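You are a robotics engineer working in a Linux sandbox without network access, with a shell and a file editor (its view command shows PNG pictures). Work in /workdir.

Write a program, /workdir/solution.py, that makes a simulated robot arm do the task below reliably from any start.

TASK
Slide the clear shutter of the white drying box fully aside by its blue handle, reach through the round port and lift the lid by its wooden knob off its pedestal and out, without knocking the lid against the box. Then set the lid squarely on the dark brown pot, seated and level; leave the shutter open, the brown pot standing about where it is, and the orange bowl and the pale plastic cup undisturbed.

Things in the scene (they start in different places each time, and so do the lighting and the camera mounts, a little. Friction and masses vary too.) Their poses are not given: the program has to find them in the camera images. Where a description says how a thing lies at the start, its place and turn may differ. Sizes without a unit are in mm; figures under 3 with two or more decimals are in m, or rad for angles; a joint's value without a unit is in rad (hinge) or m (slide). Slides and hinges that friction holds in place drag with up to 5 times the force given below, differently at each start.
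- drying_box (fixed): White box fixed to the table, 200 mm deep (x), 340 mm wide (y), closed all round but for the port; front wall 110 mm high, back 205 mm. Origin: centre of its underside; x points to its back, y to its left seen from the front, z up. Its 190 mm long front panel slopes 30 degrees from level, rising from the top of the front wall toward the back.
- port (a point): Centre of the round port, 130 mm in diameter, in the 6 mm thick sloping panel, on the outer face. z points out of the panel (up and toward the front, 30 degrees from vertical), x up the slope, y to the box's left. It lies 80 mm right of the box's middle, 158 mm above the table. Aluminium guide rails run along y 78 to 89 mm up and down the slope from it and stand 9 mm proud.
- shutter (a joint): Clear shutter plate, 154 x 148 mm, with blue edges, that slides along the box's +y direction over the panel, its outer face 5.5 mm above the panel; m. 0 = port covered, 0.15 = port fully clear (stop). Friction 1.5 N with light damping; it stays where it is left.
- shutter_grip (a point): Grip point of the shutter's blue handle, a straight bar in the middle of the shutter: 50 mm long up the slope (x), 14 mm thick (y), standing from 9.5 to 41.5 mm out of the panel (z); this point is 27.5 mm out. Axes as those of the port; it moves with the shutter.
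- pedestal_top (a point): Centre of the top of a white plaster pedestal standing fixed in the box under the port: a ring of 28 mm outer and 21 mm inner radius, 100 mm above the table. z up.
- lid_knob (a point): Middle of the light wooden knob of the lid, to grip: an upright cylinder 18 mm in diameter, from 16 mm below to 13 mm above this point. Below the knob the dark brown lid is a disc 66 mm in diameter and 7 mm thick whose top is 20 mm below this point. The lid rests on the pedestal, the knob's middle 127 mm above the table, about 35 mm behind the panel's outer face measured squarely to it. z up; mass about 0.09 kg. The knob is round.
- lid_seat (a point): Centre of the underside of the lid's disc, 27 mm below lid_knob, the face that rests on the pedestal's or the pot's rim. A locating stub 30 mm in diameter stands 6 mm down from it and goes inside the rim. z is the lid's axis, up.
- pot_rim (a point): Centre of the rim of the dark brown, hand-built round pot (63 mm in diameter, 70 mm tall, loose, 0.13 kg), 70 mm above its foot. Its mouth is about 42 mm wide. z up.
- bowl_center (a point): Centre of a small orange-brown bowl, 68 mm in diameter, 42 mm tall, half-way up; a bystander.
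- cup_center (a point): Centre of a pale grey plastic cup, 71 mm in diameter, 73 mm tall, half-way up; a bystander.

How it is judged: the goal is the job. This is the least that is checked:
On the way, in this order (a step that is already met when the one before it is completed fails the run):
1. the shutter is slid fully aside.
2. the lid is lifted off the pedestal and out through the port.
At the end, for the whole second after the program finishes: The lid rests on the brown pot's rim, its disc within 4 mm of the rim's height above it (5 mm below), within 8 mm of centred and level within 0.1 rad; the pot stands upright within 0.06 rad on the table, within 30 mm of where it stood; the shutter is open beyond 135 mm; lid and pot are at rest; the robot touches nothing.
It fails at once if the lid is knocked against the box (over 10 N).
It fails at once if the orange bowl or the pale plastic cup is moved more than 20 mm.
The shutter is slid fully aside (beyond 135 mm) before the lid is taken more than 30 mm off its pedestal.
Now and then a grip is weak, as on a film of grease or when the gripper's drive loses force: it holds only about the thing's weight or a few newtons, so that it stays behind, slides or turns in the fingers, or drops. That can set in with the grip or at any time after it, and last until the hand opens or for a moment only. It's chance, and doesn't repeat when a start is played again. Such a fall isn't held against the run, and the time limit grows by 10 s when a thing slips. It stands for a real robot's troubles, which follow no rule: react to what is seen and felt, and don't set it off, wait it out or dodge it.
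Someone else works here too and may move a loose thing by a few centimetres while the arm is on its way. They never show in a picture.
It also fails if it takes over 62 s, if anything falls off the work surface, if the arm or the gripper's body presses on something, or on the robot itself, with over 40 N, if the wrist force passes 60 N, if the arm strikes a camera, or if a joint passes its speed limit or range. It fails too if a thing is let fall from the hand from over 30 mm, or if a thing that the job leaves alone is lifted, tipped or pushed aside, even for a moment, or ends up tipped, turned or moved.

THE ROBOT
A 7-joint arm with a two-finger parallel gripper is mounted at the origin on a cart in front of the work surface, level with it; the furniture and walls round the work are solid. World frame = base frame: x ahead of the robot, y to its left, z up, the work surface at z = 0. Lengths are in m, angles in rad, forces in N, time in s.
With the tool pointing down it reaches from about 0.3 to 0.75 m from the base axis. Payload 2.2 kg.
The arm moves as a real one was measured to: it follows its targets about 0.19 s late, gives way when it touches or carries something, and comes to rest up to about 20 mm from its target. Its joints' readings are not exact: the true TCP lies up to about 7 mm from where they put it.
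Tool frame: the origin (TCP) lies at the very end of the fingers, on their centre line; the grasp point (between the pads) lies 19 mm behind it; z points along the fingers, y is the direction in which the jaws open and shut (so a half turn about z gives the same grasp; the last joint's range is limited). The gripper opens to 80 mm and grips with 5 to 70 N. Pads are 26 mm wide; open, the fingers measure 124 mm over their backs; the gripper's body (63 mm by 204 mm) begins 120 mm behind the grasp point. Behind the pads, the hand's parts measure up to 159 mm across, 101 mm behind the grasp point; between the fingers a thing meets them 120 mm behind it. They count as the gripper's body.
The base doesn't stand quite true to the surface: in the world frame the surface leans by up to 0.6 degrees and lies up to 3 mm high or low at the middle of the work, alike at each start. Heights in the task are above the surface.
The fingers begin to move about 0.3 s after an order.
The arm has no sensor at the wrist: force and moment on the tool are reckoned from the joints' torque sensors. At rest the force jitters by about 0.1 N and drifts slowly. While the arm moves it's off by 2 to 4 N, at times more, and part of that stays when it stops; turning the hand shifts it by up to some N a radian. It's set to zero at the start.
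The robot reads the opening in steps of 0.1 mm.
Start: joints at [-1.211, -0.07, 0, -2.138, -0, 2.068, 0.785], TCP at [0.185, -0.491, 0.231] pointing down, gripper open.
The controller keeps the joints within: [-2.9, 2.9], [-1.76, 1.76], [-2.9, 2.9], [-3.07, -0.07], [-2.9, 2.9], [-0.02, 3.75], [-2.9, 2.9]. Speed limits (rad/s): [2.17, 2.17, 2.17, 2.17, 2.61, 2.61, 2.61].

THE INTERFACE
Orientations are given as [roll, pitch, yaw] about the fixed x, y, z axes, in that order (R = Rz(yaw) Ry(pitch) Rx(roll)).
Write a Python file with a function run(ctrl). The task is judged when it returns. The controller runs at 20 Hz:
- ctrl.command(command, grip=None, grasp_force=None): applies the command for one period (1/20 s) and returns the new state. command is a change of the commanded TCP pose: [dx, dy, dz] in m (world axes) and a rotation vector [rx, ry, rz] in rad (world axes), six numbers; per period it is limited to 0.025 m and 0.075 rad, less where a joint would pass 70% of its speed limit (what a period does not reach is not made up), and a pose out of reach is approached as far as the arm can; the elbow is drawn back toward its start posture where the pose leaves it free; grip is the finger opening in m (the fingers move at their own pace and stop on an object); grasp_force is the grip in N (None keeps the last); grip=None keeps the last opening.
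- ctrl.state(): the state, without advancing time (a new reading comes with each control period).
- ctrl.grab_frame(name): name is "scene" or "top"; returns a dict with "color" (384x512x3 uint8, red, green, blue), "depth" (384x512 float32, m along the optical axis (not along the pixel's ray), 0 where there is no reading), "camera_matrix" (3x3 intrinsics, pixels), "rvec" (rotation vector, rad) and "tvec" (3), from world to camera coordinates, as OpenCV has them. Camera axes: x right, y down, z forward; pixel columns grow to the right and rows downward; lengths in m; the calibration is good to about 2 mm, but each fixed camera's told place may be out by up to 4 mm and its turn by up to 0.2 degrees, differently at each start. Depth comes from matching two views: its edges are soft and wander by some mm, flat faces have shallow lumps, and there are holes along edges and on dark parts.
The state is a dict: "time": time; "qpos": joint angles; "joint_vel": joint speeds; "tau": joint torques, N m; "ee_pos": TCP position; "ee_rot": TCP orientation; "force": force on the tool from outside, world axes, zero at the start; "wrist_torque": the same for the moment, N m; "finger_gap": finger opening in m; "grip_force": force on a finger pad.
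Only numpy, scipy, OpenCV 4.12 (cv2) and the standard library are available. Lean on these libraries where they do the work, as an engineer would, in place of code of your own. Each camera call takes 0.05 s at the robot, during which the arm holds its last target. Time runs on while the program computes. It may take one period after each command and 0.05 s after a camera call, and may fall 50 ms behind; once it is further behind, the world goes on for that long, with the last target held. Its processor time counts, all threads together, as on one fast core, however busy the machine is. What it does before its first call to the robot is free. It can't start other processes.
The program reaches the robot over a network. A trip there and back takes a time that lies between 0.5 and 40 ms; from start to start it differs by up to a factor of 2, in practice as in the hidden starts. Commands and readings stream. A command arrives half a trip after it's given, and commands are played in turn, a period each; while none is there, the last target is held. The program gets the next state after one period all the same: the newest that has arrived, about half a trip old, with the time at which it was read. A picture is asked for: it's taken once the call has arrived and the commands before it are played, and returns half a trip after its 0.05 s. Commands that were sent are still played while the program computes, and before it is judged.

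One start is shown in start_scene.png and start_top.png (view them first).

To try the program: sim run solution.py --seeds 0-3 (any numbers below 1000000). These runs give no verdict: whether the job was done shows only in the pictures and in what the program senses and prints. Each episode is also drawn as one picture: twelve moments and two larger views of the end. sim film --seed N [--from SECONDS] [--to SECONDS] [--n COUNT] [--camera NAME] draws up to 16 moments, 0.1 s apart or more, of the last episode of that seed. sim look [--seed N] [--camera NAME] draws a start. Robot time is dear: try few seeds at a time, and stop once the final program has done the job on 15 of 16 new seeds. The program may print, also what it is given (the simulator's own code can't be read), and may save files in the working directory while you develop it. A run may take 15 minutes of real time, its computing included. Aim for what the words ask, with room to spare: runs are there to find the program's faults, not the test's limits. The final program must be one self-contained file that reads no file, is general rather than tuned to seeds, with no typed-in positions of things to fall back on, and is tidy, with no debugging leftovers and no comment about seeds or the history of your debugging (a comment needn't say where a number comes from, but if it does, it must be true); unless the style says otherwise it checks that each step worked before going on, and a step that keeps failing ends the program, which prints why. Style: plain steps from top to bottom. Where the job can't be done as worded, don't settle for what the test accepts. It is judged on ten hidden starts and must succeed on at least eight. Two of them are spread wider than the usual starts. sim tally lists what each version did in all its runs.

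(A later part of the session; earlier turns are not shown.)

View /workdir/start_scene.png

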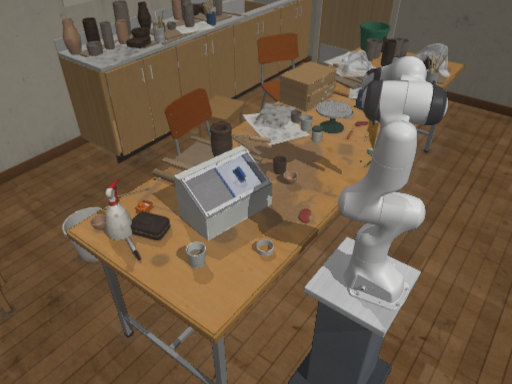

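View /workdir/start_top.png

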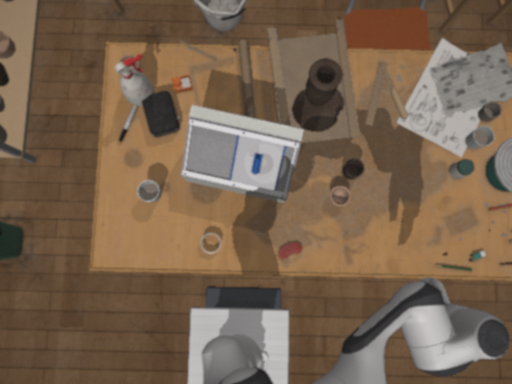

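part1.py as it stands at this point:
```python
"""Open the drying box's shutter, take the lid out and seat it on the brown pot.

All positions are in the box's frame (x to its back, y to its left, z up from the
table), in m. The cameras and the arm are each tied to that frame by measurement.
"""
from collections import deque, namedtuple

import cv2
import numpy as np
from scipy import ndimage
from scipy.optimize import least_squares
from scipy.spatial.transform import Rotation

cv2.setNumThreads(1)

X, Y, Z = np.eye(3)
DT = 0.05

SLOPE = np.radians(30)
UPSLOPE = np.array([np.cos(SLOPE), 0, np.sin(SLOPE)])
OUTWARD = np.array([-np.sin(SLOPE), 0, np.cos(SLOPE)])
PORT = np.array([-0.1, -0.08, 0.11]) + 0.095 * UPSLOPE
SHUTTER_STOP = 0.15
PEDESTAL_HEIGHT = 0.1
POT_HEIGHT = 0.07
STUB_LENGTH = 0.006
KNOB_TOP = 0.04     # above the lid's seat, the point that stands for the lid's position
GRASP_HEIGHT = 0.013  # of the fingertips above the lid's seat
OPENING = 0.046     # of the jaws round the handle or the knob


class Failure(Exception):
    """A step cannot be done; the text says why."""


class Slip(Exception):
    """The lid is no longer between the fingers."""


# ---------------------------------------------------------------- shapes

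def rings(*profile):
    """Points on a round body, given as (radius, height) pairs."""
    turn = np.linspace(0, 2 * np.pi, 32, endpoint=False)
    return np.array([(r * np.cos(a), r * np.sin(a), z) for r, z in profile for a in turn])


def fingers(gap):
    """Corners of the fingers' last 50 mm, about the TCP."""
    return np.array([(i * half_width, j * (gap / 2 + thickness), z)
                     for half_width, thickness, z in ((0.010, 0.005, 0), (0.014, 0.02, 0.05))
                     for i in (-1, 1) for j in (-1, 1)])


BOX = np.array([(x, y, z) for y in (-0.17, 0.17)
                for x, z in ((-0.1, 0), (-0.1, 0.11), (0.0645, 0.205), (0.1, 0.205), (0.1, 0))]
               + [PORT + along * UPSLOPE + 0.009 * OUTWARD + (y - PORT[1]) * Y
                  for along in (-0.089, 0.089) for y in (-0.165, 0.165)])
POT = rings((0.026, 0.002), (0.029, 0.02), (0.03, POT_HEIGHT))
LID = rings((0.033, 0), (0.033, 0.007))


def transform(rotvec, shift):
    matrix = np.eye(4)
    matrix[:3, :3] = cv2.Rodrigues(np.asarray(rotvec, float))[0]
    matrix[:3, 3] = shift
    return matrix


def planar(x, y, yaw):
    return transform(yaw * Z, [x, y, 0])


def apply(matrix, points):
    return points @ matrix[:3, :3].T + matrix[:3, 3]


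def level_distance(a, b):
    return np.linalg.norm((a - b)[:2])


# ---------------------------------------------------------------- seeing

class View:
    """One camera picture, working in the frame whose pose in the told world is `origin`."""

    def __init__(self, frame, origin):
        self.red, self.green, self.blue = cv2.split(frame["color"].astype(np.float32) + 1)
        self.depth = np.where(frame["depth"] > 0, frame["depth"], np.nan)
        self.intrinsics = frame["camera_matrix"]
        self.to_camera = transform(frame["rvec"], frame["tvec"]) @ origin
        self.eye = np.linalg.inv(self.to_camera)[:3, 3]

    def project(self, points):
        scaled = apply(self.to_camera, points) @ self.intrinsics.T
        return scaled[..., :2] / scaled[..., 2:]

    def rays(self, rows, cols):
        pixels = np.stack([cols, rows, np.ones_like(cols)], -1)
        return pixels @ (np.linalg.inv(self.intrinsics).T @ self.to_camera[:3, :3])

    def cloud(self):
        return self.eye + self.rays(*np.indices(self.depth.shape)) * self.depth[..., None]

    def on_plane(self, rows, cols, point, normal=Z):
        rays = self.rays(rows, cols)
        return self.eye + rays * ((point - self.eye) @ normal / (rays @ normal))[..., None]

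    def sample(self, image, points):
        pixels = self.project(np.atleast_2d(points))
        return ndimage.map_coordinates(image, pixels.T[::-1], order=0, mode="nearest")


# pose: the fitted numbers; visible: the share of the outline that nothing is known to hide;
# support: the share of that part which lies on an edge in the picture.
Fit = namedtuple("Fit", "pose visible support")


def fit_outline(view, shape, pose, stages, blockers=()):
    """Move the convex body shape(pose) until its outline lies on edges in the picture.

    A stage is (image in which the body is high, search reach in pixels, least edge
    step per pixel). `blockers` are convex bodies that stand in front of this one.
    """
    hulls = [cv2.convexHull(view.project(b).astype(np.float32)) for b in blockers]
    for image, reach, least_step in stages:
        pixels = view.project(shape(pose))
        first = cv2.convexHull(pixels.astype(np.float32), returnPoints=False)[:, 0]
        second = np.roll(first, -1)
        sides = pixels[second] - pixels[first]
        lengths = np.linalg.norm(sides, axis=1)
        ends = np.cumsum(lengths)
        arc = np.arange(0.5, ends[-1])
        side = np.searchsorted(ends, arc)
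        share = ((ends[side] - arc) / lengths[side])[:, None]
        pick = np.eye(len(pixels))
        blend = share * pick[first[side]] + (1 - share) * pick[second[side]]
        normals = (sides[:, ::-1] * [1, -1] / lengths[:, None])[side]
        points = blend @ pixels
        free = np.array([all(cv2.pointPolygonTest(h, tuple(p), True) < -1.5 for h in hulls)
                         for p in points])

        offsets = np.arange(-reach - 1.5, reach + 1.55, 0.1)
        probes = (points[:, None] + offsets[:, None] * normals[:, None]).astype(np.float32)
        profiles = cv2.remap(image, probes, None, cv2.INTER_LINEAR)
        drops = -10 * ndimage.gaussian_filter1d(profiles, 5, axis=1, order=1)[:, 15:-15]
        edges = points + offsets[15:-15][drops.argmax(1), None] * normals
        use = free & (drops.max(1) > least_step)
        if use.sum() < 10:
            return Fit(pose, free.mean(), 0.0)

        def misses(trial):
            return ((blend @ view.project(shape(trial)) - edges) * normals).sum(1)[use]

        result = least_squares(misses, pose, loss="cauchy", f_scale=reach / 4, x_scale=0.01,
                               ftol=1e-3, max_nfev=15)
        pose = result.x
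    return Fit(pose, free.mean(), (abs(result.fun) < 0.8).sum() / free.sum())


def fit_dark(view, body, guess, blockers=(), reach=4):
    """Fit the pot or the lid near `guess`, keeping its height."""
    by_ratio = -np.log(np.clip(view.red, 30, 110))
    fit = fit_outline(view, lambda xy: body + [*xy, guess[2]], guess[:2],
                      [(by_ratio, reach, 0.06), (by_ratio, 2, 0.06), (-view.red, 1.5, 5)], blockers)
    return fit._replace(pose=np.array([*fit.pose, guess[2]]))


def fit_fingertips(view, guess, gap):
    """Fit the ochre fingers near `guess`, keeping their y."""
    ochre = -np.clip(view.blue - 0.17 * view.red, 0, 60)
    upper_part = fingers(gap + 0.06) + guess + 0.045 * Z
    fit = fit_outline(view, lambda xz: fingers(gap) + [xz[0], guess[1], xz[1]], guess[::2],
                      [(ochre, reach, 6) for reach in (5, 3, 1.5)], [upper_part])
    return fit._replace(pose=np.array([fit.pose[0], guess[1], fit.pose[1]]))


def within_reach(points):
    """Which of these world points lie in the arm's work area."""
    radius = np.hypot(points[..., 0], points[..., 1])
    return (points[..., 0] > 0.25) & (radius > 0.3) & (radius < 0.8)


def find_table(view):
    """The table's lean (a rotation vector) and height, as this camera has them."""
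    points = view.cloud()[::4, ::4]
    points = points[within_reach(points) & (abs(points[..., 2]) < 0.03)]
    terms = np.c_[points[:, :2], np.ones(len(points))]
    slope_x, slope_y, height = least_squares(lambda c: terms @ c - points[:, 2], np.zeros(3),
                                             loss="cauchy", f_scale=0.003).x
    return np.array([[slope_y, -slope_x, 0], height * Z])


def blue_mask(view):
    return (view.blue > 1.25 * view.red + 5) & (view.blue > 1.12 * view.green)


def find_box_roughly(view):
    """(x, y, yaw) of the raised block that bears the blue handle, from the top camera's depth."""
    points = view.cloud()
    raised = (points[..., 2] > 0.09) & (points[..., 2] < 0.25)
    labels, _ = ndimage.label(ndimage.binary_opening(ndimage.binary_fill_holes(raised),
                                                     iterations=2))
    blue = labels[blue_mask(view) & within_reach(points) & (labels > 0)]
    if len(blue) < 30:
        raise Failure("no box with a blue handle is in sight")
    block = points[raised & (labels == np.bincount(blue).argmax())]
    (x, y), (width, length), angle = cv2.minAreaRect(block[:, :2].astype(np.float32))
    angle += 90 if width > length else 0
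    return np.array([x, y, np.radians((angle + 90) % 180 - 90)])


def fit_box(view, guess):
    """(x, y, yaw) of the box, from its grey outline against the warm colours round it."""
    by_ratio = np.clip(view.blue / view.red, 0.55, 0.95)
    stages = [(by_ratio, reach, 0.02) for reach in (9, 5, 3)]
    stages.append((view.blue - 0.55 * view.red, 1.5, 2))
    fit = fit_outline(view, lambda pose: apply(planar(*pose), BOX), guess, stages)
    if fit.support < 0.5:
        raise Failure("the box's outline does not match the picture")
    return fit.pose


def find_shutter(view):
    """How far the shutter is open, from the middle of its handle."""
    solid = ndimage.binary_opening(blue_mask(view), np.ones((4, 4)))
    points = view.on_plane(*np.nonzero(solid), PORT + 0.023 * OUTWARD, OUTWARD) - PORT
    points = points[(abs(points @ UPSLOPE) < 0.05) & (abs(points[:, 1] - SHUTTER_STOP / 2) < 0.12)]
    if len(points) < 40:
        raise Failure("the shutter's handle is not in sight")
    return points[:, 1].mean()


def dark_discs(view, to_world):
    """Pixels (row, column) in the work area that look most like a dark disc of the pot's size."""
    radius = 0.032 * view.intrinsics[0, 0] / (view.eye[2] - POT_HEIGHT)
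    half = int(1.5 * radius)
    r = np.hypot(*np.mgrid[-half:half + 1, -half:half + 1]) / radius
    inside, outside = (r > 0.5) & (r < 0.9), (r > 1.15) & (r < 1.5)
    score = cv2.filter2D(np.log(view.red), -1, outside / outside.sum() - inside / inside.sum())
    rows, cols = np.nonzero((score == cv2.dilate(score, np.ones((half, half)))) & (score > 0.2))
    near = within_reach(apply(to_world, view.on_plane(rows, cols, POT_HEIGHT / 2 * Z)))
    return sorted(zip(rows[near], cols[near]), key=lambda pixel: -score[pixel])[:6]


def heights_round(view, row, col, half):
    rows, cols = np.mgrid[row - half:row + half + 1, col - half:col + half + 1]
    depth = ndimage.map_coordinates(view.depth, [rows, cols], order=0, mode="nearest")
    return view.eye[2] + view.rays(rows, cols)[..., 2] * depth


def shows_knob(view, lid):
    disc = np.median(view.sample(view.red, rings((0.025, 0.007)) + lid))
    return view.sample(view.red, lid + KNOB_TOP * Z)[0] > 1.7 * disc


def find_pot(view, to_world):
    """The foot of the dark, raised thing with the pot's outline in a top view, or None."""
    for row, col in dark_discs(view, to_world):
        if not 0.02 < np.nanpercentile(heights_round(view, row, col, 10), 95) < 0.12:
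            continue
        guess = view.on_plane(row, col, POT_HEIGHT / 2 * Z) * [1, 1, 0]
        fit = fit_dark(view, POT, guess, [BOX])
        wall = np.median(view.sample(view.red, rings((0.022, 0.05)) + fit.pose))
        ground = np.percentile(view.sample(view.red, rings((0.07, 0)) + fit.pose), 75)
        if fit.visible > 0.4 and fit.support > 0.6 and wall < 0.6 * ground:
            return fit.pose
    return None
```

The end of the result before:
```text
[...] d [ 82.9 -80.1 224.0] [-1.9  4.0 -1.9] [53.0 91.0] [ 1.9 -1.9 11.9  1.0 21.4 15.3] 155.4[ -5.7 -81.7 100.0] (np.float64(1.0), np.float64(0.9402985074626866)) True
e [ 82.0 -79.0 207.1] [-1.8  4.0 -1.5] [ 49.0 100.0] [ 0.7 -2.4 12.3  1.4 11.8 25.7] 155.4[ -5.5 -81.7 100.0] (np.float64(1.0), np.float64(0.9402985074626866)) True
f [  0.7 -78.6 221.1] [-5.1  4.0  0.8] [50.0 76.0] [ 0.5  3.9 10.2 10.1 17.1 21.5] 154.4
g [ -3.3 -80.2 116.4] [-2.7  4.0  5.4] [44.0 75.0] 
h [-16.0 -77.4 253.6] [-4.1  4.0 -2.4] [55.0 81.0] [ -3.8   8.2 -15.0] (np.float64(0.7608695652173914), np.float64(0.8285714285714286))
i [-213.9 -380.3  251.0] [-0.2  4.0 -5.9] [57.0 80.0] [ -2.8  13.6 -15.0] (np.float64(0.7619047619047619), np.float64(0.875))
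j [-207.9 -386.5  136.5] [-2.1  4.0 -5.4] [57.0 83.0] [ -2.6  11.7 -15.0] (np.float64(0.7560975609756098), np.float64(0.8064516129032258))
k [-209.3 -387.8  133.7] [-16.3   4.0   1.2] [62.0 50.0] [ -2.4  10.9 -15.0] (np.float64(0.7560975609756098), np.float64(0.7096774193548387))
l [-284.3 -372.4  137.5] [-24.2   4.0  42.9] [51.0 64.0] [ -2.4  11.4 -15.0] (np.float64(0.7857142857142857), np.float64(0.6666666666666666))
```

```bash
cd /workdir; python3 - <<'E'
s=open('part1.py').read()
s=s.replace("((0.010, 0.005, 0), (0.014, 0.02, 0.05))","((0.011, 0.003, 0), (0.015, 0.022, 0.05))")
s=s.replace("POT = rings((0.026, 0.002), (0.029, 0.02), (0.03, POT_HEIGHT))","POT = rings((0.0265, 0.002), (0.03, 0.02), (0.0305, POT_HEIGHT))")
s=s.replace('''    return view.sample(view.red, lid + KNOB_TOP * Z)[0] > 1.7 * disc
''','''    red, blue = (view.sample(image, lid + KNOB_TOP * Z)[0] for image in (view.red, view.blue))
    return red > 1.8 * disc and red - blue > 30
''')
s+='''
def find_lid(view, to_world):
    """The seat of the lid where it lies knob up in a top view, or None."""
    for row, col in dark_discs(view, to_world):
        top = np.nanmedian(heights_round(view, row, col, 6))
        height = min((STUB_LENGTH, POT_HEIGHT), key=lambda h: abs(h + 0.007 - top))
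        if height == POT_HEIGHT and over_box(view.on_plane(row, col, PEDESTAL_HEIGHT * Z)):
            height = PEDESTAL_HEIGHT
        fit = fit_dark(view, LID, view.on_plane(row, col, height * Z))
        if abs(top - height - 0.007) < 0.025 and fit.support > 0.55 and shows_knob(view, fit.pose):
            return fit.pose
    return None


def over_box(point, margin=0.0):
    return abs(point[0]) < 0.1 + margin and abs(point[1]) < 0.17 + margin


class Cameras:
    """Both cameras, each tied to the box by its own view of it, which takes out its mounting error."""

    def __init__(self, ctrl):
        self.ctrl = ctrl
        frames = {name: ctrl.grab_frame(name) for name in ("top", "scene")}
        table = transform(*np.mean([find_table(View(f, np.eye(4))) for f in frames.values()], 0))
        top, scene = (View(frame, table) for frame in frames.values())
        from_top = fit_box(top, find_box_roughly(top))
        from_scene = fit_box(scene, from_top)
        self.origins = {"top": table @ planar(*from_top), "scene": table @ planar(*from_scene)}
        self.to_world = table @ planar(*(from_top + from_scene) / 2)

    def look(self, name):
        return View(self.ctrl.grab_frame(name), self.origins[name])


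# ---------------------------------------------------------------- moving

class Arm:
    """The arm, pointing down, with feedback that takes out its sag and its friction."""

    LAG = 5             # periods from a goal to its reading
    GAIN = 0.6
    TRIM_RATE = 3.0     # 1/s
    TRIM_LIMIT = np.array([0.03] * 3 + [0.08] * 3)
    FORCE_LIMIT = 32

    def __init__(self, ctrl, to_world):
        self.ctrl = ctrl
        self.from_world = np.linalg.inv(to_world)
        self.axes = Rotation.from_matrix(to_world[:3, :3])
        self.bias = np.zeros(3)     # true TCP less the joints' reading of it
        self.read(ctrl.state())
        self.goal = self.pose.copy()
        self.commanded = self.pose.copy()
        self.trim = np.zeros(6)
        self.goals = deque([self.goal.copy()] * self.LAG, self.LAG)
        self.track = deque([self.tcp] * 4, 4)
        self.opening = None
        self.grip_force = None
        self.holds_lid = False

    def read(self, state):
        """A pose is the TCP and the rotation vector from 'straight down, jaws along y'."""
        hand = self.axes.inv() * Rotation.from_euler("xyz", state["ee_rot"])
        self.tcp = apply(self.from_world, state["ee_pos"]) + self.bias
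        self.pose = np.r_[self.tcp, (hand * Rotation.from_rotvec(np.pi * X)).as_rotvec()]
        self.force = self.from_world[:3, :3] @ state["force"]
        self.gap = state["finger_gap"]
        self.time = state["time"]

    def correct(self, true_tcp):
        """Learn where the TCP really is, without moving it."""
        change = np.r_[true_tcp - self.tcp, 0, 0, 0]
        self.bias += change[:3]
        for pose in (self.pose, self.goal, self.commanded, *self.goals):
            pose += change
        self.tcp = true_tcp

    def step(self, soft=()):
        """One control period. Along the `soft` axes the arm is left to give way."""
        error = self.goals[0] - self.pose
        error[list(soft)] = 0
        self.trim = np.clip(self.trim + self.TRIM_RATE * DT * error,
                            -self.TRIM_LIMIT, self.TRIM_LIMIT)
        wanted = self.goal + self.trim + self.GAIN * error
        target = self.commanded + np.clip(wanted - self.commanded, -0.04, 0.04)
        shift = target[:3] - self.commanded[:3]
        shift /= max(1, np.linalg.norm(shift) / 0.024)
        target[:3] = self.commanded[:3] + shift
        turn = Rotation.from_rotvec(target[3:]) * Rotation.from_rotvec(-self.commanded[3:])
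        self.commanded = target
        self.goals.append(self.goal.copy())
        self.read(self.ctrl.command(self.axes.apply([shift, turn.as_rotvec()]).ravel(),
                                    self.opening, self.grip_force))
        self.track.append(self.tcp)
        if np.linalg.norm(self.force) > self.FORCE_LIMIT:
            raise Failure("the hand has run into something")
        if self.holds_lid and self.gap < 0.008:
            self.holds_lid = False
            raise Slip

    def stands_still(self, axes=(0, 1, 2)):
        return np.linalg.norm((self.track[-1] - self.track[0])[list(axes)]) < 0.0008

    def move(self, *waypoints, speed=0.25, yaw=None, within=None):
        """Follow straight lines with rounded corners, then settle to `within`, if given."""
        turn = self.goal[3:] if yaw is None else yaw * Z
        corners = np.array([self.goal[:3], *waypoints])
        covered = np.r_[0, np.cumsum(np.linalg.norm(np.diff(corners, axis=0), axis=1) + 1e-6)]
        duration = max(covered[-1] / speed, np.linalg.norm(turn - self.goal[3:]) / 0.65)
        count = int(duration / DT) + 2
        path = np.c_[np.transpose([np.interp(np.linspace(0, covered[-1], count), covered, c)
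                                   for c in corners.T]), np.linspace(self.goal[3:], turn, count)]
        path = ndimage.uniform_filter1d(np.pad(path, ((3, 3), (0, 0)), "edge"), 7, 0, mode="nearest")
        for self.goal in path[1:]:
            self.step()
        if within:
            self.settle(within)

    def settle(self, within):
        for _ in range(30):
            if all(np.linalg.norm(p - self.goal[:3]) < within for p in self.track):
                return
            self.step()
        if np.linalg.norm(self.tcp - self.goal[:3]) > within + 0.005:
            raise Failure("the arm does not reach its goal")

    def relax(self):
        """Take the present place as the goal, so that the hand stops pushing."""
        self.goal[:3] = self.tcp
        for _ in range(self.LAG):
            self.step(soft=range(6))

    def close(self, force):
        """Close the jaws; True if something is between them."""
        self.opening, self.grip_force = 0.0, force
        gaps = [self.gap]
        for _ in range(40):
            self.step(soft=range(6))
            gaps.append(self.gap)
            if gaps[0] - self.gap > 0.005 and np.ptp(gaps[-3:]) < 0.0003:
                break
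        self.relax()
        return 0.009 < self.gap < 0.024

    def open(self):
        self.opening, self.holds_lid = OPENING, False
        for _ in range(40):
            self.step(soft=range(6))
            if self.gap > OPENING - 0.008:
                return
        raise Failure("the jaws do not open")

    def push(self, direction, speed, distance, force):
        """Advance along a box axis until stopped with at least `force`; False if nothing is met."""
        axis = [int(np.argmax(abs(direction)))]
        start, at_start = self.tcp, self.force
        while (self.tcp - start) @ direction < distance:
            self.goal[:3] += speed * DT * direction
            self.step(soft=axis)
            lead = (self.goal[:3] - self.tcp) @ direction
            felt = (at_start - self.force) @ direction
            if self.stands_still(axis) and (lead > 0.009 and felt > force or lead > 0.04):
                return True
        return False


# ---------------------------------------------------------------- steps

def open_shutter(arm, cameras):
    """Slide the shutter to its stop, which also shows the arm's error along y."""
    grip = PORT + 0.025 * OUTWARD
    above = grip * [1, 1, 0] + 0.24 * Z
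    shutter = find_shutter(cameras.look("top"))
    for _ in range(3):
        arm.opening = OPENING
        arm.move(above + shutter * Y, speed=0.3, yaw=0, within=0.005)
        arm.move(grip + shutter * Y, speed=0.1, within=0.003)
        at_stop = False
        if arm.close(25):
            arm.move(arm.tcp + max(0, SHUTTER_STOP - shutter - 0.012) * Y, speed=0.1)
            at_stop = arm.push(Y, 0.04, 0.06, 6)
            at_stop = at_stop and abs(arm.tcp[1] - grip[1] - SHUTTER_STOP) < 0.016
            arm.trim[1] = 0
            arm.relax()
            if at_stop:
                arm.correct(np.array([arm.tcp[0], grip[1] + SHUTTER_STOP, arm.tcp[2]]))
        arm.open()
        lifted = arm.tcp * [1, 1, 0] + 0.235 * Z
        arm.move(lifted, lifted + 0.03 * Y + 0.01 * Z, speed=0.2, within=0.02)
        shutter = find_shutter(cameras.look("scene"))
        if at_stop and shutter > SHUTTER_STOP - 0.007:
            return
        print(f"The shutter stands at {shutter * 1000:.0f} mm; taking hold of it again.")
    raise Failure("the shutter does not slide to its stop")


def search(arm, cameras, find):
    """Look for a thing from above, swinging the arm to either side if it is not in sight."""
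    base = arm.from_world[:3, 3]
    outward = (arm.tcp - base) * [1, 1, 0]
    outward *= min(1, 0.55 / np.linalg.norm(outward))
    found = find(cameras.look("top"), cameras.to_world)
    for swing in (0.36, -0.5):
        if found is not None:
            break
        aside = (base + Rotation.from_rotvec(swing * Z).apply(outward)) * [1, 1, 0]
        arm.move(arm.tcp * [1, 1, 0] + 0.26 * Z, aside + 0.27 * Z, speed=0.3, within=0.03)
        found = find(cameras.look("top"), cameras.to_world)
    return found


def roomiest_yaw(view, lid):
    """The hand's turn at which fewest of the things round the lid are in its way."""
    points = view.cloud().reshape(-1, 3) - lid
    distance = np.hypot(points[:, 0], points[:, 1])
    points = points[(distance > 0.03) & (distance < 0.14)]

    def in_the_way(yaw):
        x, y, z = Rotation.from_rotvec(-yaw * Z).apply(points).T
        return np.sum((abs(x) < 0.025) & (abs(y) < 0.06) & (z > 0.02)
                      | (abs(x) < 0.045) & (abs(y) < 0.115) & (z > 0.135))

    return min(np.radians([0, 30, -30, 60, -60, 90]), key=in_the_way)


def pick_lid(arm, cameras, lid):
    """Take the lid by its knob and lift it clear. Returns its seat relative to the TCP."""
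    grasp = lid + GRASP_HEIGHT * Z
    in_box = over_box(lid)
    yaw = 0 if in_box else roomiest_yaw(cameras.look("top"), lid)
    arm.move(grasp * [1, 1, 0] + 0.24 * Z, grasp + 0.085 * Z, yaw=yaw, within=0.003)
    if in_box:
        tips = fit_fingertips(cameras.look("scene"), arm.tcp, arm.gap)
        if tips.support > 0.5 and np.linalg.norm(tips.pose - arm.tcp) < 0.016:
            arm.correct(tips.pose)
    arm.move(grasp + 0.05 * Z, grasp, speed=0.09, within=0.0015)
    if not arm.close(30):
        raise Slip
    arm.holds_lid = True
    along_pads = Rotation.from_rotvec(yaw * Z).apply(X)
    hang = (lid - arm.tcp) @ along_pads * along_pads + (lid - arm.tcp)[2] * Z
    if in_box:
        arm.move(arm.tcp + 0.025 * Z, PORT - hang, PORT + 0.045 * OUTWARD - hang, speed=0.09)
    else:
        arm.move(lid * [1, 1, 0] + CARRY_HEIGHT * Z - hang, speed=0.15)
    return hang


def carry_over_pot(arm, pot, hang):
    """Bring the lid above the pot, round the box's front if the box is in between."""
    lid, hover = arm.tcp + hang, pot + CARRY_HEIGHT * Z
    route = [hover]
    if any(over_box(p, 0.045) for p in np.linspace(lid, hover, 20)):
        height = max(lid[2], CARRY_HEIGHT)
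        route = [[min(lid[0], -0.13), lid[1], height],
                 [min(pot[0], -0.13), pot[1], CARRY_HEIGHT + 0.015], hover]
    arm.move(*(np.array(route) - hang), within=0.003)


def sight_pot(view, pot, arm, hang):
    """Where the scene camera has the pot, or None if it does not see it at `pot`."""
    fit = fit_dark(view, POT, pot, [BOX, LID + arm.tcp + hang, HAND + arm.tcp])
    seen = fit.visible > 0.4 and fit.support > 0.6 and level_distance(fit.pose, pot) < 0.009
    return fit.pose if seen else None


def sight_held_lid(arm, cameras, hang):
    """The lid's seat relative to the TCP as the scene camera has it."""
    for _ in range(3):
        view = cameras.look("scene")
        expected = arm.tcp + hang
        fit = fit_dark(view, LID, expected, [BOX, HAND + arm.tcp], reach=6)
        if fit.visible > 0.5 and fit.support > 0.55:
            # A lid that seems well nearer the camera than it can be has slid down in the fingers.
            ray = (fit.pose - view.eye) / level_distance(fit.pose, view.eye)
            nearer = (expected - fit.pose) @ ray
            return fit.pose + (nearer if nearer > 0.008 else 0) * ray - arm.tcp
        arm.move(arm.tcp + 0.035 * Z, speed=0.15, within=0.003)
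    print("The held lid is not in clear sight; going by where it was gripped.")
    return hang


def seat_lid(arm, cameras, hang, aim):
    """Set the held lid on the pot, `aim` off its measured centre. Returns where the pot stands."""
    pot = None
    for _ in range(4):
        before, pot = pot, search(arm, cameras, find_pot)
        if pot is None:
            raise Failure("the brown pot is not in sight")
        carry_over_pot(arm, pot, hang)

        # From here the arm hides the pot from above; the scene camera sees both pot and lid.
        sighted = sight_pot(cameras.look("scene"), pot, arm, hang)
        if sighted is None and (before is None or level_distance(before, pot) > 0.004):
            print("The pot cannot be seen where it stood; looking for it again.")
            continue
        rim = (pot if sighted is None else sighted) + POT_HEIGHT * Z + aim
        hang = sight_held_lid(arm, cameras, hang)
        arm.move(rim + 0.05 * Z - hang, rim + (STUB_LENGTH + 0.008) * Z - hang,
                 speed=0.1, within=0.0015)
        if arm.push(-Z, 0.02, 0.024, 2.5):
            proud = (arm.tcp + hang - rim)[2]
            after = sight_pot(cameras.look("scene"), pot, arm, hang)
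            arm.relax()
            if proud < STUB_LENGTH * 0.6 and (after is not None or before is not None):
                arm.open()
                arm.move(arm.tcp + 0.05 * Z, speed=0.12)
                return pot
            hang = hang - proud * Z
        print("The lid does not seat; lifting it to look again.")
        arm.move(arm.tcp * [1, 1, 0] + (CARRY_HEIGHT - hang[2]) * Z, speed=0.15)
    raise Failure("the lid does not seat on the pot")


def move_lid(arm, cameras):
    """Pick and place the lid until it is seen to sit centred on the pot."""
    pot, aim = None, np.zeros(3)
    for tries_left in range(4, -1, -1):
        lid = search(arm, cameras, find_lid)
        if lid is None:
            raise Failure("the lid is not to be seen lying knob up")
        if over_box(lid) and lid[2] < POT_HEIGHT:
            raise Failure("the lid lies on the box's floor, out of the fingers' reach")
        if pot is not None and lid[2] > POT_HEIGHT / 2:
            miss = level_distance(lid, pot)
            print(f"The lid lies {miss * 1000:.1f} mm from the pot's centre.")
            if miss < (0.005 if arm.time < LAST_RETRY else 0.007):
                return
            aim -= (lid - pot) * [1, 1, 0]
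        if not tries_left:
            break
        try:
            hang = pick_lid(arm, cameras, lid)
            pot = seat_lid(arm, cameras, hang, aim)
        except Slip:
            print("The lid is not in the fingers; looking for it.")
            pot = None
            arm.relax()
            arm.open()
    raise Failure("the lid keeps ending up off the pot's centre")


def run(ctrl):
    try:
        cameras = Cameras(ctrl)
        arm = Arm(ctrl, cameras.to_world)
        open_shutter(arm, cameras)
        move_lid(arm, cameras)
        print("Done: the shutter is open and the lid is on the pot.")
    except Failure as reason:
        print(f"Stopped: {reason}.")
'''
s=s.replace("OPENING = 0.046 ","CARRY_HEIGHT = 0.15  # of the lid's seat beside the box\nLAST_RETRY = 42     # s; later than this there is no time to centre a seated lid better\nOPENING = 0.046 ")
s=s.replace("LID = rings((0.033, 0), (0.033, 0.007))\n","LID = rings((0.033, 0), (0.033, 0.007))\nHAND = rings((0.015, 0), (0.032, 0.05), (0.04, 0.12))     # the fingers, closed on the knob\n")
open('solution.py','w').write(s)
E
cat > harness.txt <<'E'

# ---- development harness
import pickle as _pk
np.set_printoptions(suppress=True,precision=1,linewidth=200,floatmode='fixed')
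_G={}
def _fmt(r):
    if isinstance(r,Fit): return f"{r.pose*1e3} vis {r.visible:.2f} sup {r.support:.2f}"
    if isinstance(r,(np.ndarray,float)): return np.round(r*1e3,1)
    return r
def _wrap(f,n):
    def g(*a,**k):
        r=f(*a,**k);A=_G.get('arm')
        if n=='__init__': _G['arm']=a[0];return r
        print(f"{A.time:.1f} {n} -> {_fmt(r)} tcp {A.tcp*1e3} gap {A.gap*1e3:.1f}"+(f" bias {A.bias*1e3}" if n=='correct' else ''));return r
    return g
for _n in 'find_shutter find_lid find_pot fit_fingertips pick_lid sight_pot sight_held_lid'.split(): globals()[_n]=_wrap(globals()[_n],_n)
for _n in '__init__ push close correct'.split(): setattr(Arm,_n,_wrap(getattr(Arm,_n),_n))
_run=run
class _C:
    def __init__(s,c): s.c=c;s.L=[];s.F=[]
    def state(s): return s.c.state()
    def grab_frame(s,n):
        f=s.c.grab_frame(n);s.F.append((n,s.c.state()['time'],f));return f
    def command(s,d,g=None,f=None):
        A=_G['arm']
        #HOOK
        r=s.c.command(d,g,f);s.L.append(dict(r,goal=A.goal.copy(),lag=A.goals[0].copy(),pose=A.pose.copy(),F=A.force,held=A.holds_lid));return r
def run(ctrl):
    c=_C(ctrl)
    try: _run(c)
    finally:
        tag="%.5f"%abs(c.F[0][2]['tvec'][0]);h=[s for s in c.L if s['held']]
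        if h: print('held: grip min %.1f gap %.1f..%.1f'%(min(s['grip_force'] for s in h),1e3*min(s['finger_gap'] for s in h),1e3*max(s['finger_gap'] for s in h)))
        print('log',tag);_pk.dump((c.L,c.F),open(f'data/r{tag}.pkl','wb'))
E
cat solution.py harness.txt > dev.py; sim run dev.py --seeds 0-1
```

```text
seed 0: ran (31.8 s, 0.08 s of it while the program computed)
  peaks (forces smoothed over 0.04 s; joint_speed as a share of its limit): {'wrist_N': 16.9, 'joint_speed': 0.36}
  printed:
    0.2 find_shutter -> 23.3 tcp [-324.6 -552.9  238.6] gap 80.4
    6.4 close -> True tcp [-28.5 -58.0 178.6] gap 12.3
    8.6 push -> True tcp [-29.0  72.2 178.6] gap 12.3
    8.8 correct -> None tcp [-28.8  70.0 178.6] gap 12.3 bias [ 0.0 -1.3  0.0]
    10.4 find_shutter -> 154.5 tcp [-27.6  89.9 257.2] gap 46.0
    10.4 find_lid -> [  4.8 -71.6 100.0] tcp [-27.6  89.9 257.2] gap 46.0
    13.2 fit_fingertips -> [ -0.2 -70.7 194.6] vis 0.52 sup 0.73 tcp [  6.4 -70.7 197.7] gap 46.0
    13.2 correct -> None tcp [ -0.2 -70.7 194.6] gap 46.0 bias [-6.6 -1.3 -3.1]
    17.1 close -> True tcp [  5.2 -66.2 113.1] gap 15.1
    18.6 pick_lid -> [ -0.4  -0.0 -13.1] tcp [-36.0 -80.0 197.3] gap 14.9
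    18.6 find_pot -> [-170.0  374.1    0.0] tcp [-36.0 -80.0 197.3] gap 14.9
    22.8 sight_pot -> [-168.9  373.7    0.0] tcp [-170.6  375.5  163.4] gap 14.9
    22.8 sight_held_lid -> [  7.2  -2.9 -13.1] tcp [-170.6  375.5  163.4] gap 14.9
    26.9 push -> True tcp [-176.8  376.9   82.4] gap 14.9
    26.9 sight_pot -> [-169.7  375.0    0.0] tcp [-176.8  376.9   82.4] gap 14.9
    28.7 find_lid -> None tcp [-173.6  379.2  127.6] gap 46.0
    30.4 find_lid -> [-170.5  371.3   70.0] tcp [-401.8  399.3  282.4] gap 46.0
    The lid lies 2.9 mm from the pot's centre.
    Done: the shutter is open and the lid is on the pot.
    held: grip min 30.1 gap 14.9..15.1
    log 0.01141
seed 1: ran (50.24 s, 0.16 s of it while the program computed)
  peaks (forces smoothed over 0.04 s; joint_speed as a share of its limit): {'wrist_N': 13.37, 'joint_speed': 0.42}
  printed:
    0.2 find_shutter -> 8.0 tcp [-494.8 -475.3  236.3] gap 80.4
    6.6 close -> True tcp [-29.0 -78.4 178.8] gap 12.3
    8.8 push -> True tcp [-28.5  64.5 178.7] gap 12.2
    9.1 correct -> None tcp [-28.4  70.0 178.6] gap 12.3 bias [0.0 6.3 0.0]
    10.6 find_shutter -> 155.4 tcp [-27.7  90.2 258.2] gap 46.0
    10.6 find_lid -> [ -5.3 -81.3 100.0] tcp [-27.7  90.2 258.2] gap 46.0
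    13.1 fit_fingertips -> [-12.3 -80.8 197.5] vis 0.50 sup 0.77 tcp [ -7.4 -80.8 197.7] gap 46.0
    13.1 correct -> None tcp [-12.3 -80.8 197.5] gap 46.0 bias [-5.0  6.3 -0.2]
    17.0 close -> True tcp [ -3.6 -80.8 112.1] gap 13.5
    18.5 pick_lid -> [ -1.7  -0.0 -12.1] tcp [-34.8 -79.4 200.7] gap 13.5
    18.5 find_pot -> [-196.2 -377.2    0.0] tcp [-34.8 -79.4 200.7] gap 13.5
    22.0 sight_pot -> [-196.8 -373.9    0.0] tcp [-193.5 -377.5  162.1] gap 13.5
    22.0 sight_held_lid -> [  2.6   1.6 -12.1] tcp [-193.5 -377.5  162.1] gap 13.5
    26.1 push -> True tcp [-200.2 -375.0   81.9] gap 13.5
    26.1 sight_pot -> [-196.0 -376.1    0.0] tcp [-200.2 -375.0   81.9] gap 13.5
    27.9 find_lid -> None tcp [-197.0 -377.7  125.7] gap 46.0
    29.5 find_lid -> [-197.3 -372.3   70.0] tcp [ -99.0 -202.9  261.3] gap 46.0
    The lid lies 5.1 mm from the pot's centre.
    36.3 close -> True tcp [-196.2 -372.9   83.0] gap 13.5
    37.2 pick_lid -> [ -0.6  -0.3 -13.0] tcp [-194.0 -372.9  158.7] gap 15.7
    37.2 find_pot -> None tcp [-194.0 -372.9  158.7] gap 15.7
    38.6 find_pot -> [-196.2 -377.2    0.0] tcp [-100.3 -196.8  258.8] gap 13.1
    41.4 sight_pot -> [-196.5 -374.4    0.0] tcp [-196.3 -375.6  162.0] gap 13.1
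    41.4 sight_held_lid -> [ -0.9  -0.4 -18.3] tcp [-196.3 -375.6  162.0] gap 13.1
    45.4 push -> True tcp [-194.8 -378.2   87.9] gap 13.1
    45.4 sight_pot -> [-195.9 -376.5    0.0] tcp [-194.8 -378.2   87.9] gap 13.1
    47.2 find_lid -> None tcp [-190.9 -379.9  131.1] gap 46.0
    48.8 find_lid -> [-196.8 -374.0   70.0] tcp [ -97.6 -202.1  261.8] gap 46.0
    The lid lies 3.2 mm from the pot's centre.
    Done: the shutter is open and the lid is on the pot.
    held: grip min 7.8 gap 13.1..15.7
    log 0.02046
seed 0 drawn, picture: /workdir/pics/film_11_0.png
seed 1 drawn, picture: /workdir/pics/film_11_1.png
2 run
```

View /workdir/pics/film_11_1.png

```bash
cd /workdir; cat > lg.py <<'E'
import sys,pickle,numpy as np
np.set_printoptions(suppress=True,precision=1,linewidth=200,floatmode='fixed')
L,F=pickle.load(open(f'data/r{sys.argv[1]}.pkl','rb'));a,b,k=map(float,sys.argv[2:5])
for s in [s for s in L if a<=s['time']<=b][::int(k)]: print('%.2f'%s['time'],s['pose'][:3]*1e3,((s['pose']-s['lag'])*1e3).round().astype(int),s['F'],'%.1f %.1f'%(s['finger_gap']*1e3,s['grip_force']))
E
python3 lg.py 0.02046 13 18.6 3; echo;python3 lg.py 0.02046 23 28 3; echo; python3 lg.py 0.02046 35.7 38.6 1
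```

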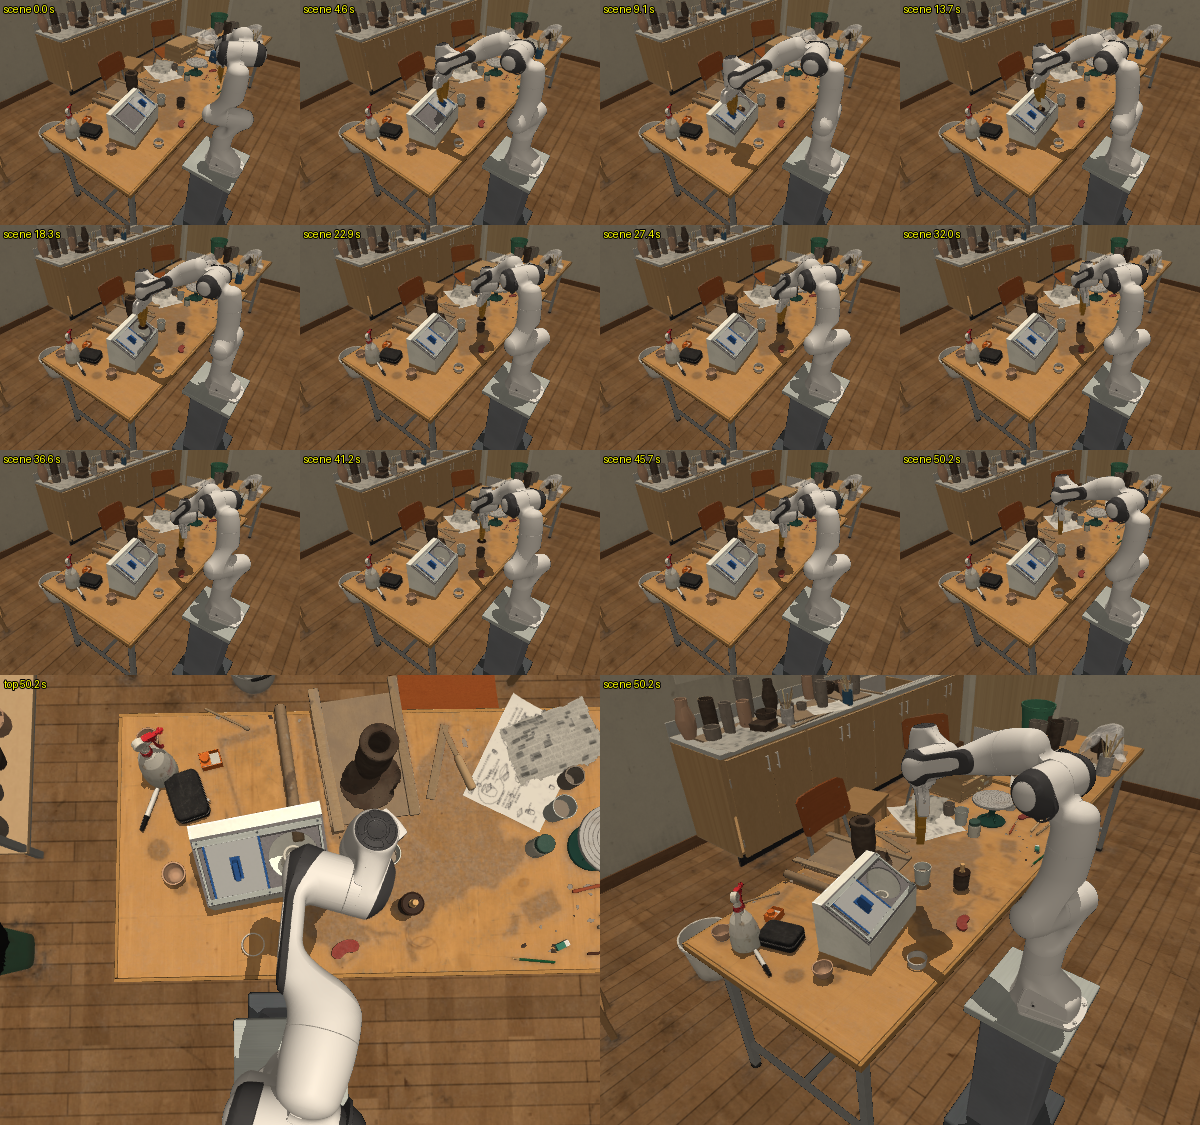

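```text
13.03 [ -5.9 -81.1 199.3] [-1  0  1 -1 -1  6] [2.2 4.4 1.4] 46.0 0.0
13.27 [-12.7 -80.6 197.1] [-2  1 -1  0  3  6] [2.0 3.8 2.0] 46.0 0.0
13.42 [-12.6 -80.6 197.1] [-2  1  0  1  3  5] [2.2 4.0 2.0] 46.0 0.0
13.57 [-11.7 -80.8 197.0] [-2  1  6  0 -1  5] [2.0 4.6 2.5] 46.0 0.0
13.72 [-10.1 -80.8 191.7] [-2  0 12  0 -5  5] [2.5 4.2 2.5] 46.0 0.0
13.87 [ -8.4 -80.8 176.7] [-2  1 10  0 -4  5] [3.5 4.4 0.0] 46.0 0.0
14.02 [ -6.8 -80.9 156.6] [-1  0  3  0  1  4] [ 1.7  5.7 -0.7] 46.0 0.0
14.17 [ -5.2 -81.3 139.6] [0 0 0 0 4 2] [ 2.4  4.7 -0.1] 46.0 0.0
14.32 [ -4.2 -81.7 128.9] [1 0 2 0 2 1] [2.9 4.8 0.4] 46.0 0.0
14.47 [ -4.7 -81.6 121.5] [ 1  0  5  0 -1  0] [ 1.4  4.6 -0.0] 46.0 0.0
14.62 [ -6.0 -81.1 115.1] [-1  0  2  0 -1  0] [ 1.5  4.9 -0.5] 46.0 0.0
14.77 [ -6.4 -80.8 110.8] [-1  1 -2  1  1  1] [ 2.3  5.0 -0.0] 46.0 0.0
14.92 [ -6.3 -80.8 110.0] [-1  1 -3  1  1  0] [2.0 5.2 0.1] 46.0 0.0
15.07 [ -6.1 -81.0 110.0] [-1  0 -3  1  0  0] [2.0 4.8 0.1] 46.0 0.0
15.22 [ -5.8 -81.1 110.3] [-1  0 -3  2  0 -1] [1.6 4.8 0.0] 46.0 0.0
15.37 [ -4.9 -81.0 111.1] [ 0  0 -2  1 -2 -1] [ 1.9  5.1 -0.9] 46.0 0.0
15.52 [ -4.0 -81.0 111.8] [ 1  0 -1  1 -4 -1] [ 1.9  4.5 -0.6] 46.0 0.0
15.67 [ -3.8 -81.0 111.9] [ 1  0 -1  2 -4 -1] [ 1.8  4.5 -0.9] 46.0 0.0
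15.82 [ -3.8 -81.1 111.9] [ 1  0 -1  2 -4 -1] [ 1.7  4.7 -0.9] 46.0 0.0
15.97 [ -3.9 -81.1 111.9] [ 1  0 -1  2 -4 -1] [ 1.6  4.8 -1.0] 46.0 0.0
16.12 [ -3.8 -81.0 111.9] [ 1  0 -1  2 -4 -1] [ 1.3  4.6 -0.8] 46.0 0.0
16.27 [ -3.8 -80.9 111.9] [ 2  0 -1  2 -4 -1] [ 1.3  4.2 -0.7] 45.9 0.0
16.42 [ -3.8 -80.9 111.9] [ 2  0 -1  3 -5 -1] [ 1.2  4.3 -0.8] 34.3 0.0
16.57 [ -3.8 -80.8 111.9] [ 2  0 -1  3 -5 -1] [ 1.1  4.4 -0.9] 19.5 0.5
16.72 [ -3.7 -81.0 112.1] [ 2  0 -1  3 -5 -2] [ 0.9  4.7 -0.6] 14.9 30.1
16.87 [ -3.7 -81.0 112.1] [ 2  0 -1  3 -5 -2] [ 0.6  4.5 -0.0] 13.5 30.6
17.02 [ -3.6 -80.8 112.1] [ 0  0  0  3 -5 -2] [ 0.7  4.2 -0.5] 13.5 30.6
17.17 [ -3.5 -80.6 112.1] [ 0  0  0  3 -5 -2] [ 0.7  4.2 -0.7] 13.5 30.6
17.32 [ -2.9 -80.0 112.6] [ 1  1 -3  4 -6 -2] [ 0.5  4.6 -1.3] 13.5 30.6
17.47 [ -0.3 -80.0 115.8] [  3   1  -9   3 -10  -1] [ 1.3  4.5 -2.5] 13.5 30.6
17.62 [  0.1 -79.8 125.9] [  5   1 -12   5  -6  -1] [ 1.7  4.5 -2.3] 13.5 30.6
17.77 [ -2.6 -79.5 143.4] [ 6  1 -7  7 -3 -2] [ 2.4  5.7 -2.7] 13.5 30.6
17.92 [ -6.9 -79.1 162.5] [ 7  1  0  8 -4 -3] [ 3.2  5.6 -0.3] 13.5 30.6
18.07 [-11.7 -79.5 176.7] [ 7  0  2  6 -6 -3] [ 1.5  5.1 -0.7] 13.5 30.6
18.22 [-19.4 -79.8 183.5] [ 6  0 -2  3 -2 -2] [ 2.2  3.6 -0.5] 13.5 30.6
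18.37 [-28.2 -79.5 189.5] [ 4  0 -8  2  4 -2] [ 2.2  2.3 -1.3] 13.5 30.6

23.04 [-202.5 -373.7  123.1] [-3  2  8 -2 -1 -6] [1.8 5.0 0.8] 13.5 30.6
23.19 [-201.7 -374.1  105.3] [-2  1  2 -1  3 -4] [2.2 5.1 0.4] 13.5 30.6
23.34 [-200.3 -374.3   93.4] [-1  1 -3 -1  6 -1] [ 3.2  4.6 -0.2] 13.5 30.6
23.49 [-200.1 -374.8   91.0] [-1  1 -5 -1  5 -2] [ 2.9  4.5 -0.0] 13.5 30.6
23.64 [-199.9 -376.4   91.9] [ 0 -1 -4 -2  2 -4] [ 2.9  5.1 -0.3] 13.5 30.6
23.79 [-199.2 -377.3   93.4] [ 0 -2 -3 -3 -1 -5] [ 2.8  4.7 -0.7] 13.5 30.6
23.94 [-198.0 -377.0   94.9] [ 1 -1 -1 -4 -4 -4] [ 3.1  4.2 -0.8] 13.5 30.6
24.09 [-196.9 -376.4   95.6] [ 3 -1 -1 -4 -5 -2] [ 3.0  4.5 -1.3] 13.5 30.6
24.24 [-197.0 -376.4   95.6] [ 2 -1 -1 -3 -6 -3] [ 2.7  4.5 -1.2] 13.5 30.6
24.39 [-197.6 -377.0   95.6] [ 2 -2 -1 -3 -6 -3] [ 2.7  4.5 -1.0] 13.5 30.6
24.54 [-198.1 -377.4   95.5] [ 1 -2 -1 -4 -5 -2] [ 2.7  4.8 -1.2] 13.5 30.6
24.69 [-197.8 -377.1   95.5] [ 2 -2 -1 -4 -4  0] [ 3.0  4.7 -1.4] 13.5 30.6
24.84 [-197.4 -376.7   95.5] [ 2 -1 -1 -4 -5  2] [ 2.7  4.9 -0.9] 13.5 30.6
24.99 [-197.5 -376.9   95.5] [ 2 -1  1 -4 -5  2] [ 2.9  4.8 -1.0] 13.5 30.6
25.14 [-198.7 -376.5   94.7] [ 1 -1  4 -2 -3  1] [ 3.5  4.5 -0.8] 13.5 30.6
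25.29 [-200.4 -375.1   92.9] [-1  0  5  1  0  2] [ 3.3  5.0 -0.0] 13.5 30.6
25.44 [-201.4 -373.3   91.3] [-2  2  6  4  2  3] [ 2.9  4.9 -0.3] 13.5 30.6
25.59 [-201.7 -372.3   90.2] [-2  3  8  6  3  4] [ 3.4  4.7 -0.4] 13.5 30.6
25.74 [-202.5 -371.8   88.1] [-3  4  9  8  6  4] [ 4.0  5.3 -0.5] 13.5 30.6
25.89 [-202.8 -372.3   85.2] [-3  3  9  8  7  3] [ 3.9  5.5 -0.5] 13.5 30.6
26.04 [-201.5 -374.0   82.1] [-2  1  9  4  3  3] [3.6 5.7 3.4] 13.5 30.8
26.29 [-200.2 -375.0   81.9] [-1  0 12  1  0  4] [2.3 4.8 2.2] 13.5 30.9
26.44 [-199.9 -375.3   81.9] [ 0  0 15  0 -1  3] [2.2 5.6 2.6] 13.5 30.7
26.59 [-199.4 -376.0   82.6] [ 1 -1  1 -2 -2  4] [ 3.0  4.3 -1.6] 13.5 30.7
26.74 [-199.4 -376.0   82.6] [ 1 -1  1 -2 -2  4] [ 2.8  4.3 -1.3] 13.5 30.7
26.89 [-199.3 -376.0   82.6] [ 1 -1  1 -2 -2  5] [ 2.8  4.3 -1.4] 16.4 3.8
27.04 [-199.1 -376.3   82.8] [ 1 -1  1 -2 -2  5] [ 2.8  4.5 -0.8] 30.0 0.0
27.19 [-198.6 -376.8   83.4] [ 2 -2  2 -3 -3  5] [ 2.9  3.9 -0.8] 43.9 0.0
27.34 [-198.5 -377.0   83.6] [ 2 -2  2 -3 -4  5] [ 3.0  3.9 -1.0] 45.9 0.0
27.49 [-198.4 -377.1   84.0] [ 2 -2 -3 -4 -4  2] [ 2.5  4.2 -1.2] 46.0 0.0
27.64 [-197.4 -377.9   89.0] [  2  -2 -10  -8  -7   1] [ 2.2  3.6 -1.8] 46.0 0.0
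27.79 [-197.2 -377.7  103.8] [  2  -1 -12  -4  -5   1] [ 2.0  4.3 -0.2] 46.0 0.0

35.71 [-196.3 -372.9   83.0] [ 1 -1  0 -2 -2 -1] [0.5 5.2 0.2] 34.3 0.0
35.76 [-196.3 -372.9   83.0] [ 1 -1  0 -2 -2 -1] [0.6 5.0 0.3] 29.5 0.0
35.81 [-196.3 -372.9   83.0] [ 1 -1  0 -2 -2 -1] [0.6 5.1 0.4] 24.5 0.0
35.86 [-196.3 -372.9   83.0] [ 1 -1  0 -2 -2 -1] [0.7 5.1 0.4] 19.5 0.3
35.91 [-196.3 -372.9   83.0] [ 1 -1  0 -2 -2 -1] [0.9 4.6 0.5] 14.7 19.4
35.96 [-196.3 -372.9   83.0] [ 1 -1  0 -2 -2 -1] [1.1 4.5 0.3] 13.5 30.0
36.01 [-196.3 -372.9   83.0] [ 1 -1  0 -2 -3 -1] [0.5 5.1 0.4] 13.5 30.0
36.06 [-196.3 -372.9   83.0] [ 1 -1  0 -2 -3 -1] [0.4 5.1 0.2] 13.5 30.0
36.11 [-196.3 -372.9   83.0] [ 1 -1  0 -2 -3 -1] [0.6 5.0 0.3] 13.5 30.0
36.16 [-196.3 -372.9   83.0] [ 1 -1  0 -2 -3 -1] [0.5 4.9 0.2] 13.5 30.0
36.21 [-196.3 -372.9   83.0] [ 1 -1  0 -2 -3 -1] [0.6 5.1 0.3] 13.5 30.0
36.26 [-196.3 -372.9   83.0] [ 1 -1  0 -2 -3 -1] [0.6 4.8 0.3] 13.5 30.0
36.31 [-196.3 -372.9   83.0] [ 0  0  0 -2 -3 -1] [0.5 5.1 0.4] 13.5 30.0
36.36 [-196.2 -372.9   83.0] [ 0  0  0 -2 -3 -1] [0.4 5.0 0.4] 13.5 30.0
36.41 [-196.2 -372.8   83.0] [ 0  0  0 -2 -3 -1] [0.4 5.0 0.4] 13.5 30.0
36.46 [-196.2 -372.8   83.0] [ 0  0  0 -2 -3 -1] [0.3 5.0 0.4] 13.5 30.0
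36.51 [-196.2 -372.8   83.0] [ 0  0  0 -2 -3 -1] [0.3 4.9 0.6] 13.5 30.0
36.56 [-196.2 -372.8   83.1] [ 0  0 -1 -2 -3 -1] [0.3 4.9 0.1] 13.5 30.0
36.61 [-196.1 -372.9   83.2] [ 0  0 -3 -2 -3 -1] [ 0.4  5.2 -0.8] 13.5 30.0
36.66 [-195.8 -373.1   83.6] [ 1  0 -6 -3 -3 -1] [ 0.4  5.1 -0.8] 13.5 30.0
36.71 [-195.1 -373.6   84.8] [ 1 -1 -9 -5 -5 -1] [ 0.0  5.0 -1.2] 13.5 30.0
36.76 [-194.2 -374.4   86.9] [  2  -2 -12  -8  -6  -1] [ 0.5  4.7 -1.0] 13.5 30.0
36.81 [-193.4 -375.1   90.2] [  3  -2 -15 -10  -8  -1] [ 0.6  4.6 -2.0] 13.5 30.0
36.86 [-193.0 -375.4   95.1] [  4  -3 -17 -10  -8  -1] [ 1.2  4.5 -2.3] 13.5 30.0
36.91 [-192.7 -375.4  101.5] [  4  -3 -18  -9  -8   0] [-0.1  3.8 -2.2] 13.5 30.0
36.96 [-192.7 -375.1  109.6] [  4  -3 -17  -7  -7   0] [ 0.4  3.0 -1.1] 13.5 30.0
37.01 [-192.9 -374.8  118.9] [  4  -2 -15  -4  -7   0] [ 1.8  4.3 -0.7] 13.5 30.0
37.06 [-193.1 -374.3  129.1] [  4  -2 -12  -2  -6   0] [ 1.4  3.6 -0.2] 13.5 30.0
37.11 [-193.4 -373.9  139.6] [ 3 -2 -8 -1 -7  0] [1.6 4.3 0.2] 14.9 12.9
37.16 [-193.7 -373.4  149.7] [ 3 -1 -3 -2 -7  0] [ 1.6  5.3 -0.3] 15.7 7.8
37.30 [-194.0 -372.9  158.7] [ 3 -1  2 -3 -9  0] [ 1.3  4.9 -1.2] 13.1 30.0
37.35 [-195.2 -371.4  173.6] [  2   1  14  -7 -12   0] [ 2.0  5.0 -0.8] 13.1 30.0
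37.40 [-195.4 -371.1  174.9] [  1   1  13  -7 -12   0] [ 2.0  5.0 -1.2] 13.1 30.0
37.45 [-195.5 -371.0  174.9] [  1   1  12  -7 -12   0] [ 2.4  4.9 -2.3] 13.1 30.0
37.50 [-195.8 -370.7  174.3] [  1   1   9  -5 -11   0] [ 2.4  4.7 -1.6] 13.1 30.0
37.55 [-196.1 -370.4  173.4] [  0   2   4  -4 -10   0] [ 2.7  5.0 -1.6] 13.1 30.0
37.60 [-196.6 -369.8  172.6] [ 0  2 -3 -1 -9  0] [ 2.3  4.5 -2.4] 13.1 30.0
37.65 [-197.4 -369.0  172.7] [ -1   3 -12   3  -7   0] [ 1.5  5.2 -2.7] 13.1 30.0
37.70 [-197.7 -368.6  174.9] [ -2   4 -20   8  -4   0] [ 1.8  5.0 -4.1] 13.1 30.0
37.75 [-197.3 -368.7  179.8] [ -2   4 -28  12  -2   1] [ 1.6  5.5 -4.8] 13.1 30.0
37.80 [-196.3 -369.2  188.1] [ -2   2 -34  15  -1   1] [ 1.4  4.6 -3.9] 13.1 30.0
37.85 [-194.5 -369.9  199.8] [ -2  -1 -34  17  -1   1] [ 0.9  4.6 -3.4] 13.1 30.0
37.90 [-191.8 -370.0  214.1] [ -2  -6 -29  16  -2   0] [ 0.1  5.3 -3.7] 13.1 30.0
37.95 [-188.3 -368.7  230.0] [ -3 -11 -21  12  -5  -1] [ 1.8  5.2 -1.6] 13.1 30.0
38.00 [-184.1 -365.4  246.2] [ -3 -16 -11   8  -9  -2] [ 0.7  4.9 -0.4] 13.1 30.0
38.05 [-179.3 -359.5  261.2] [ -5 -20   0   3 -13  -3] [1.1 2.3 0.1] 13.1 30.0
38.10 [-173.6 -350.7  273.7] [ -6 -23  11  -2 -16  -4] [1.1 3.6 1.1] 13.1 30.0
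38.15 [-166.9 -338.9  282.7] [ -7 -24  19  -5 -18  -4] [0.8 2.0 1.3] 13.1 30.0
38.20 [-159.1 -324.8  288.0] [ -6 -23  24  -6 -18  -3] [0.7 4.8 2.2] 13.1 30.0
38.25 [-150.5 -309.0  289.4] [ -5 -20  25  -6 -17  -1] [2.0 3.1 1.3] 13.1 30.0
38.30 [-142.4 -291.6  287.0] [ -5 -16  21  -2 -12   1] [3.5 4.0 0.6] 13.1 30.0
38.35 [-135.3 -273.3  281.7] [ -5 -10  15   6  -3   3] [ 3.1  2.9 -0.3] 13.1 30.0
38.40 [-129.0 -255.3  274.9] [-6 -5  8 15  7  5] [ 3.1  3.1 -0.9] 13.1 30.0
38.45 [-123.2 -238.7  268.0] [-8 -1  0 21 16  6] [ 2.0  2.9 -2.3] 13.1 30.0
38.50 [-118.0 -224.3  262.2] [-9  2 -6 24 23  7] [ 2.0  5.5 -3.1] 13.1 30.0
38.55 [-113.1 -212.8  258.3] [ -9   4 -11  24  26   7] [ 1.7  6.8 -2.1] 13.1 30.0
38.60 [-108.4 -204.6  256.7] [ -9   5 -13  21  26   6] [ 2.3  7.7 -3.3] 13.1 30.0
```

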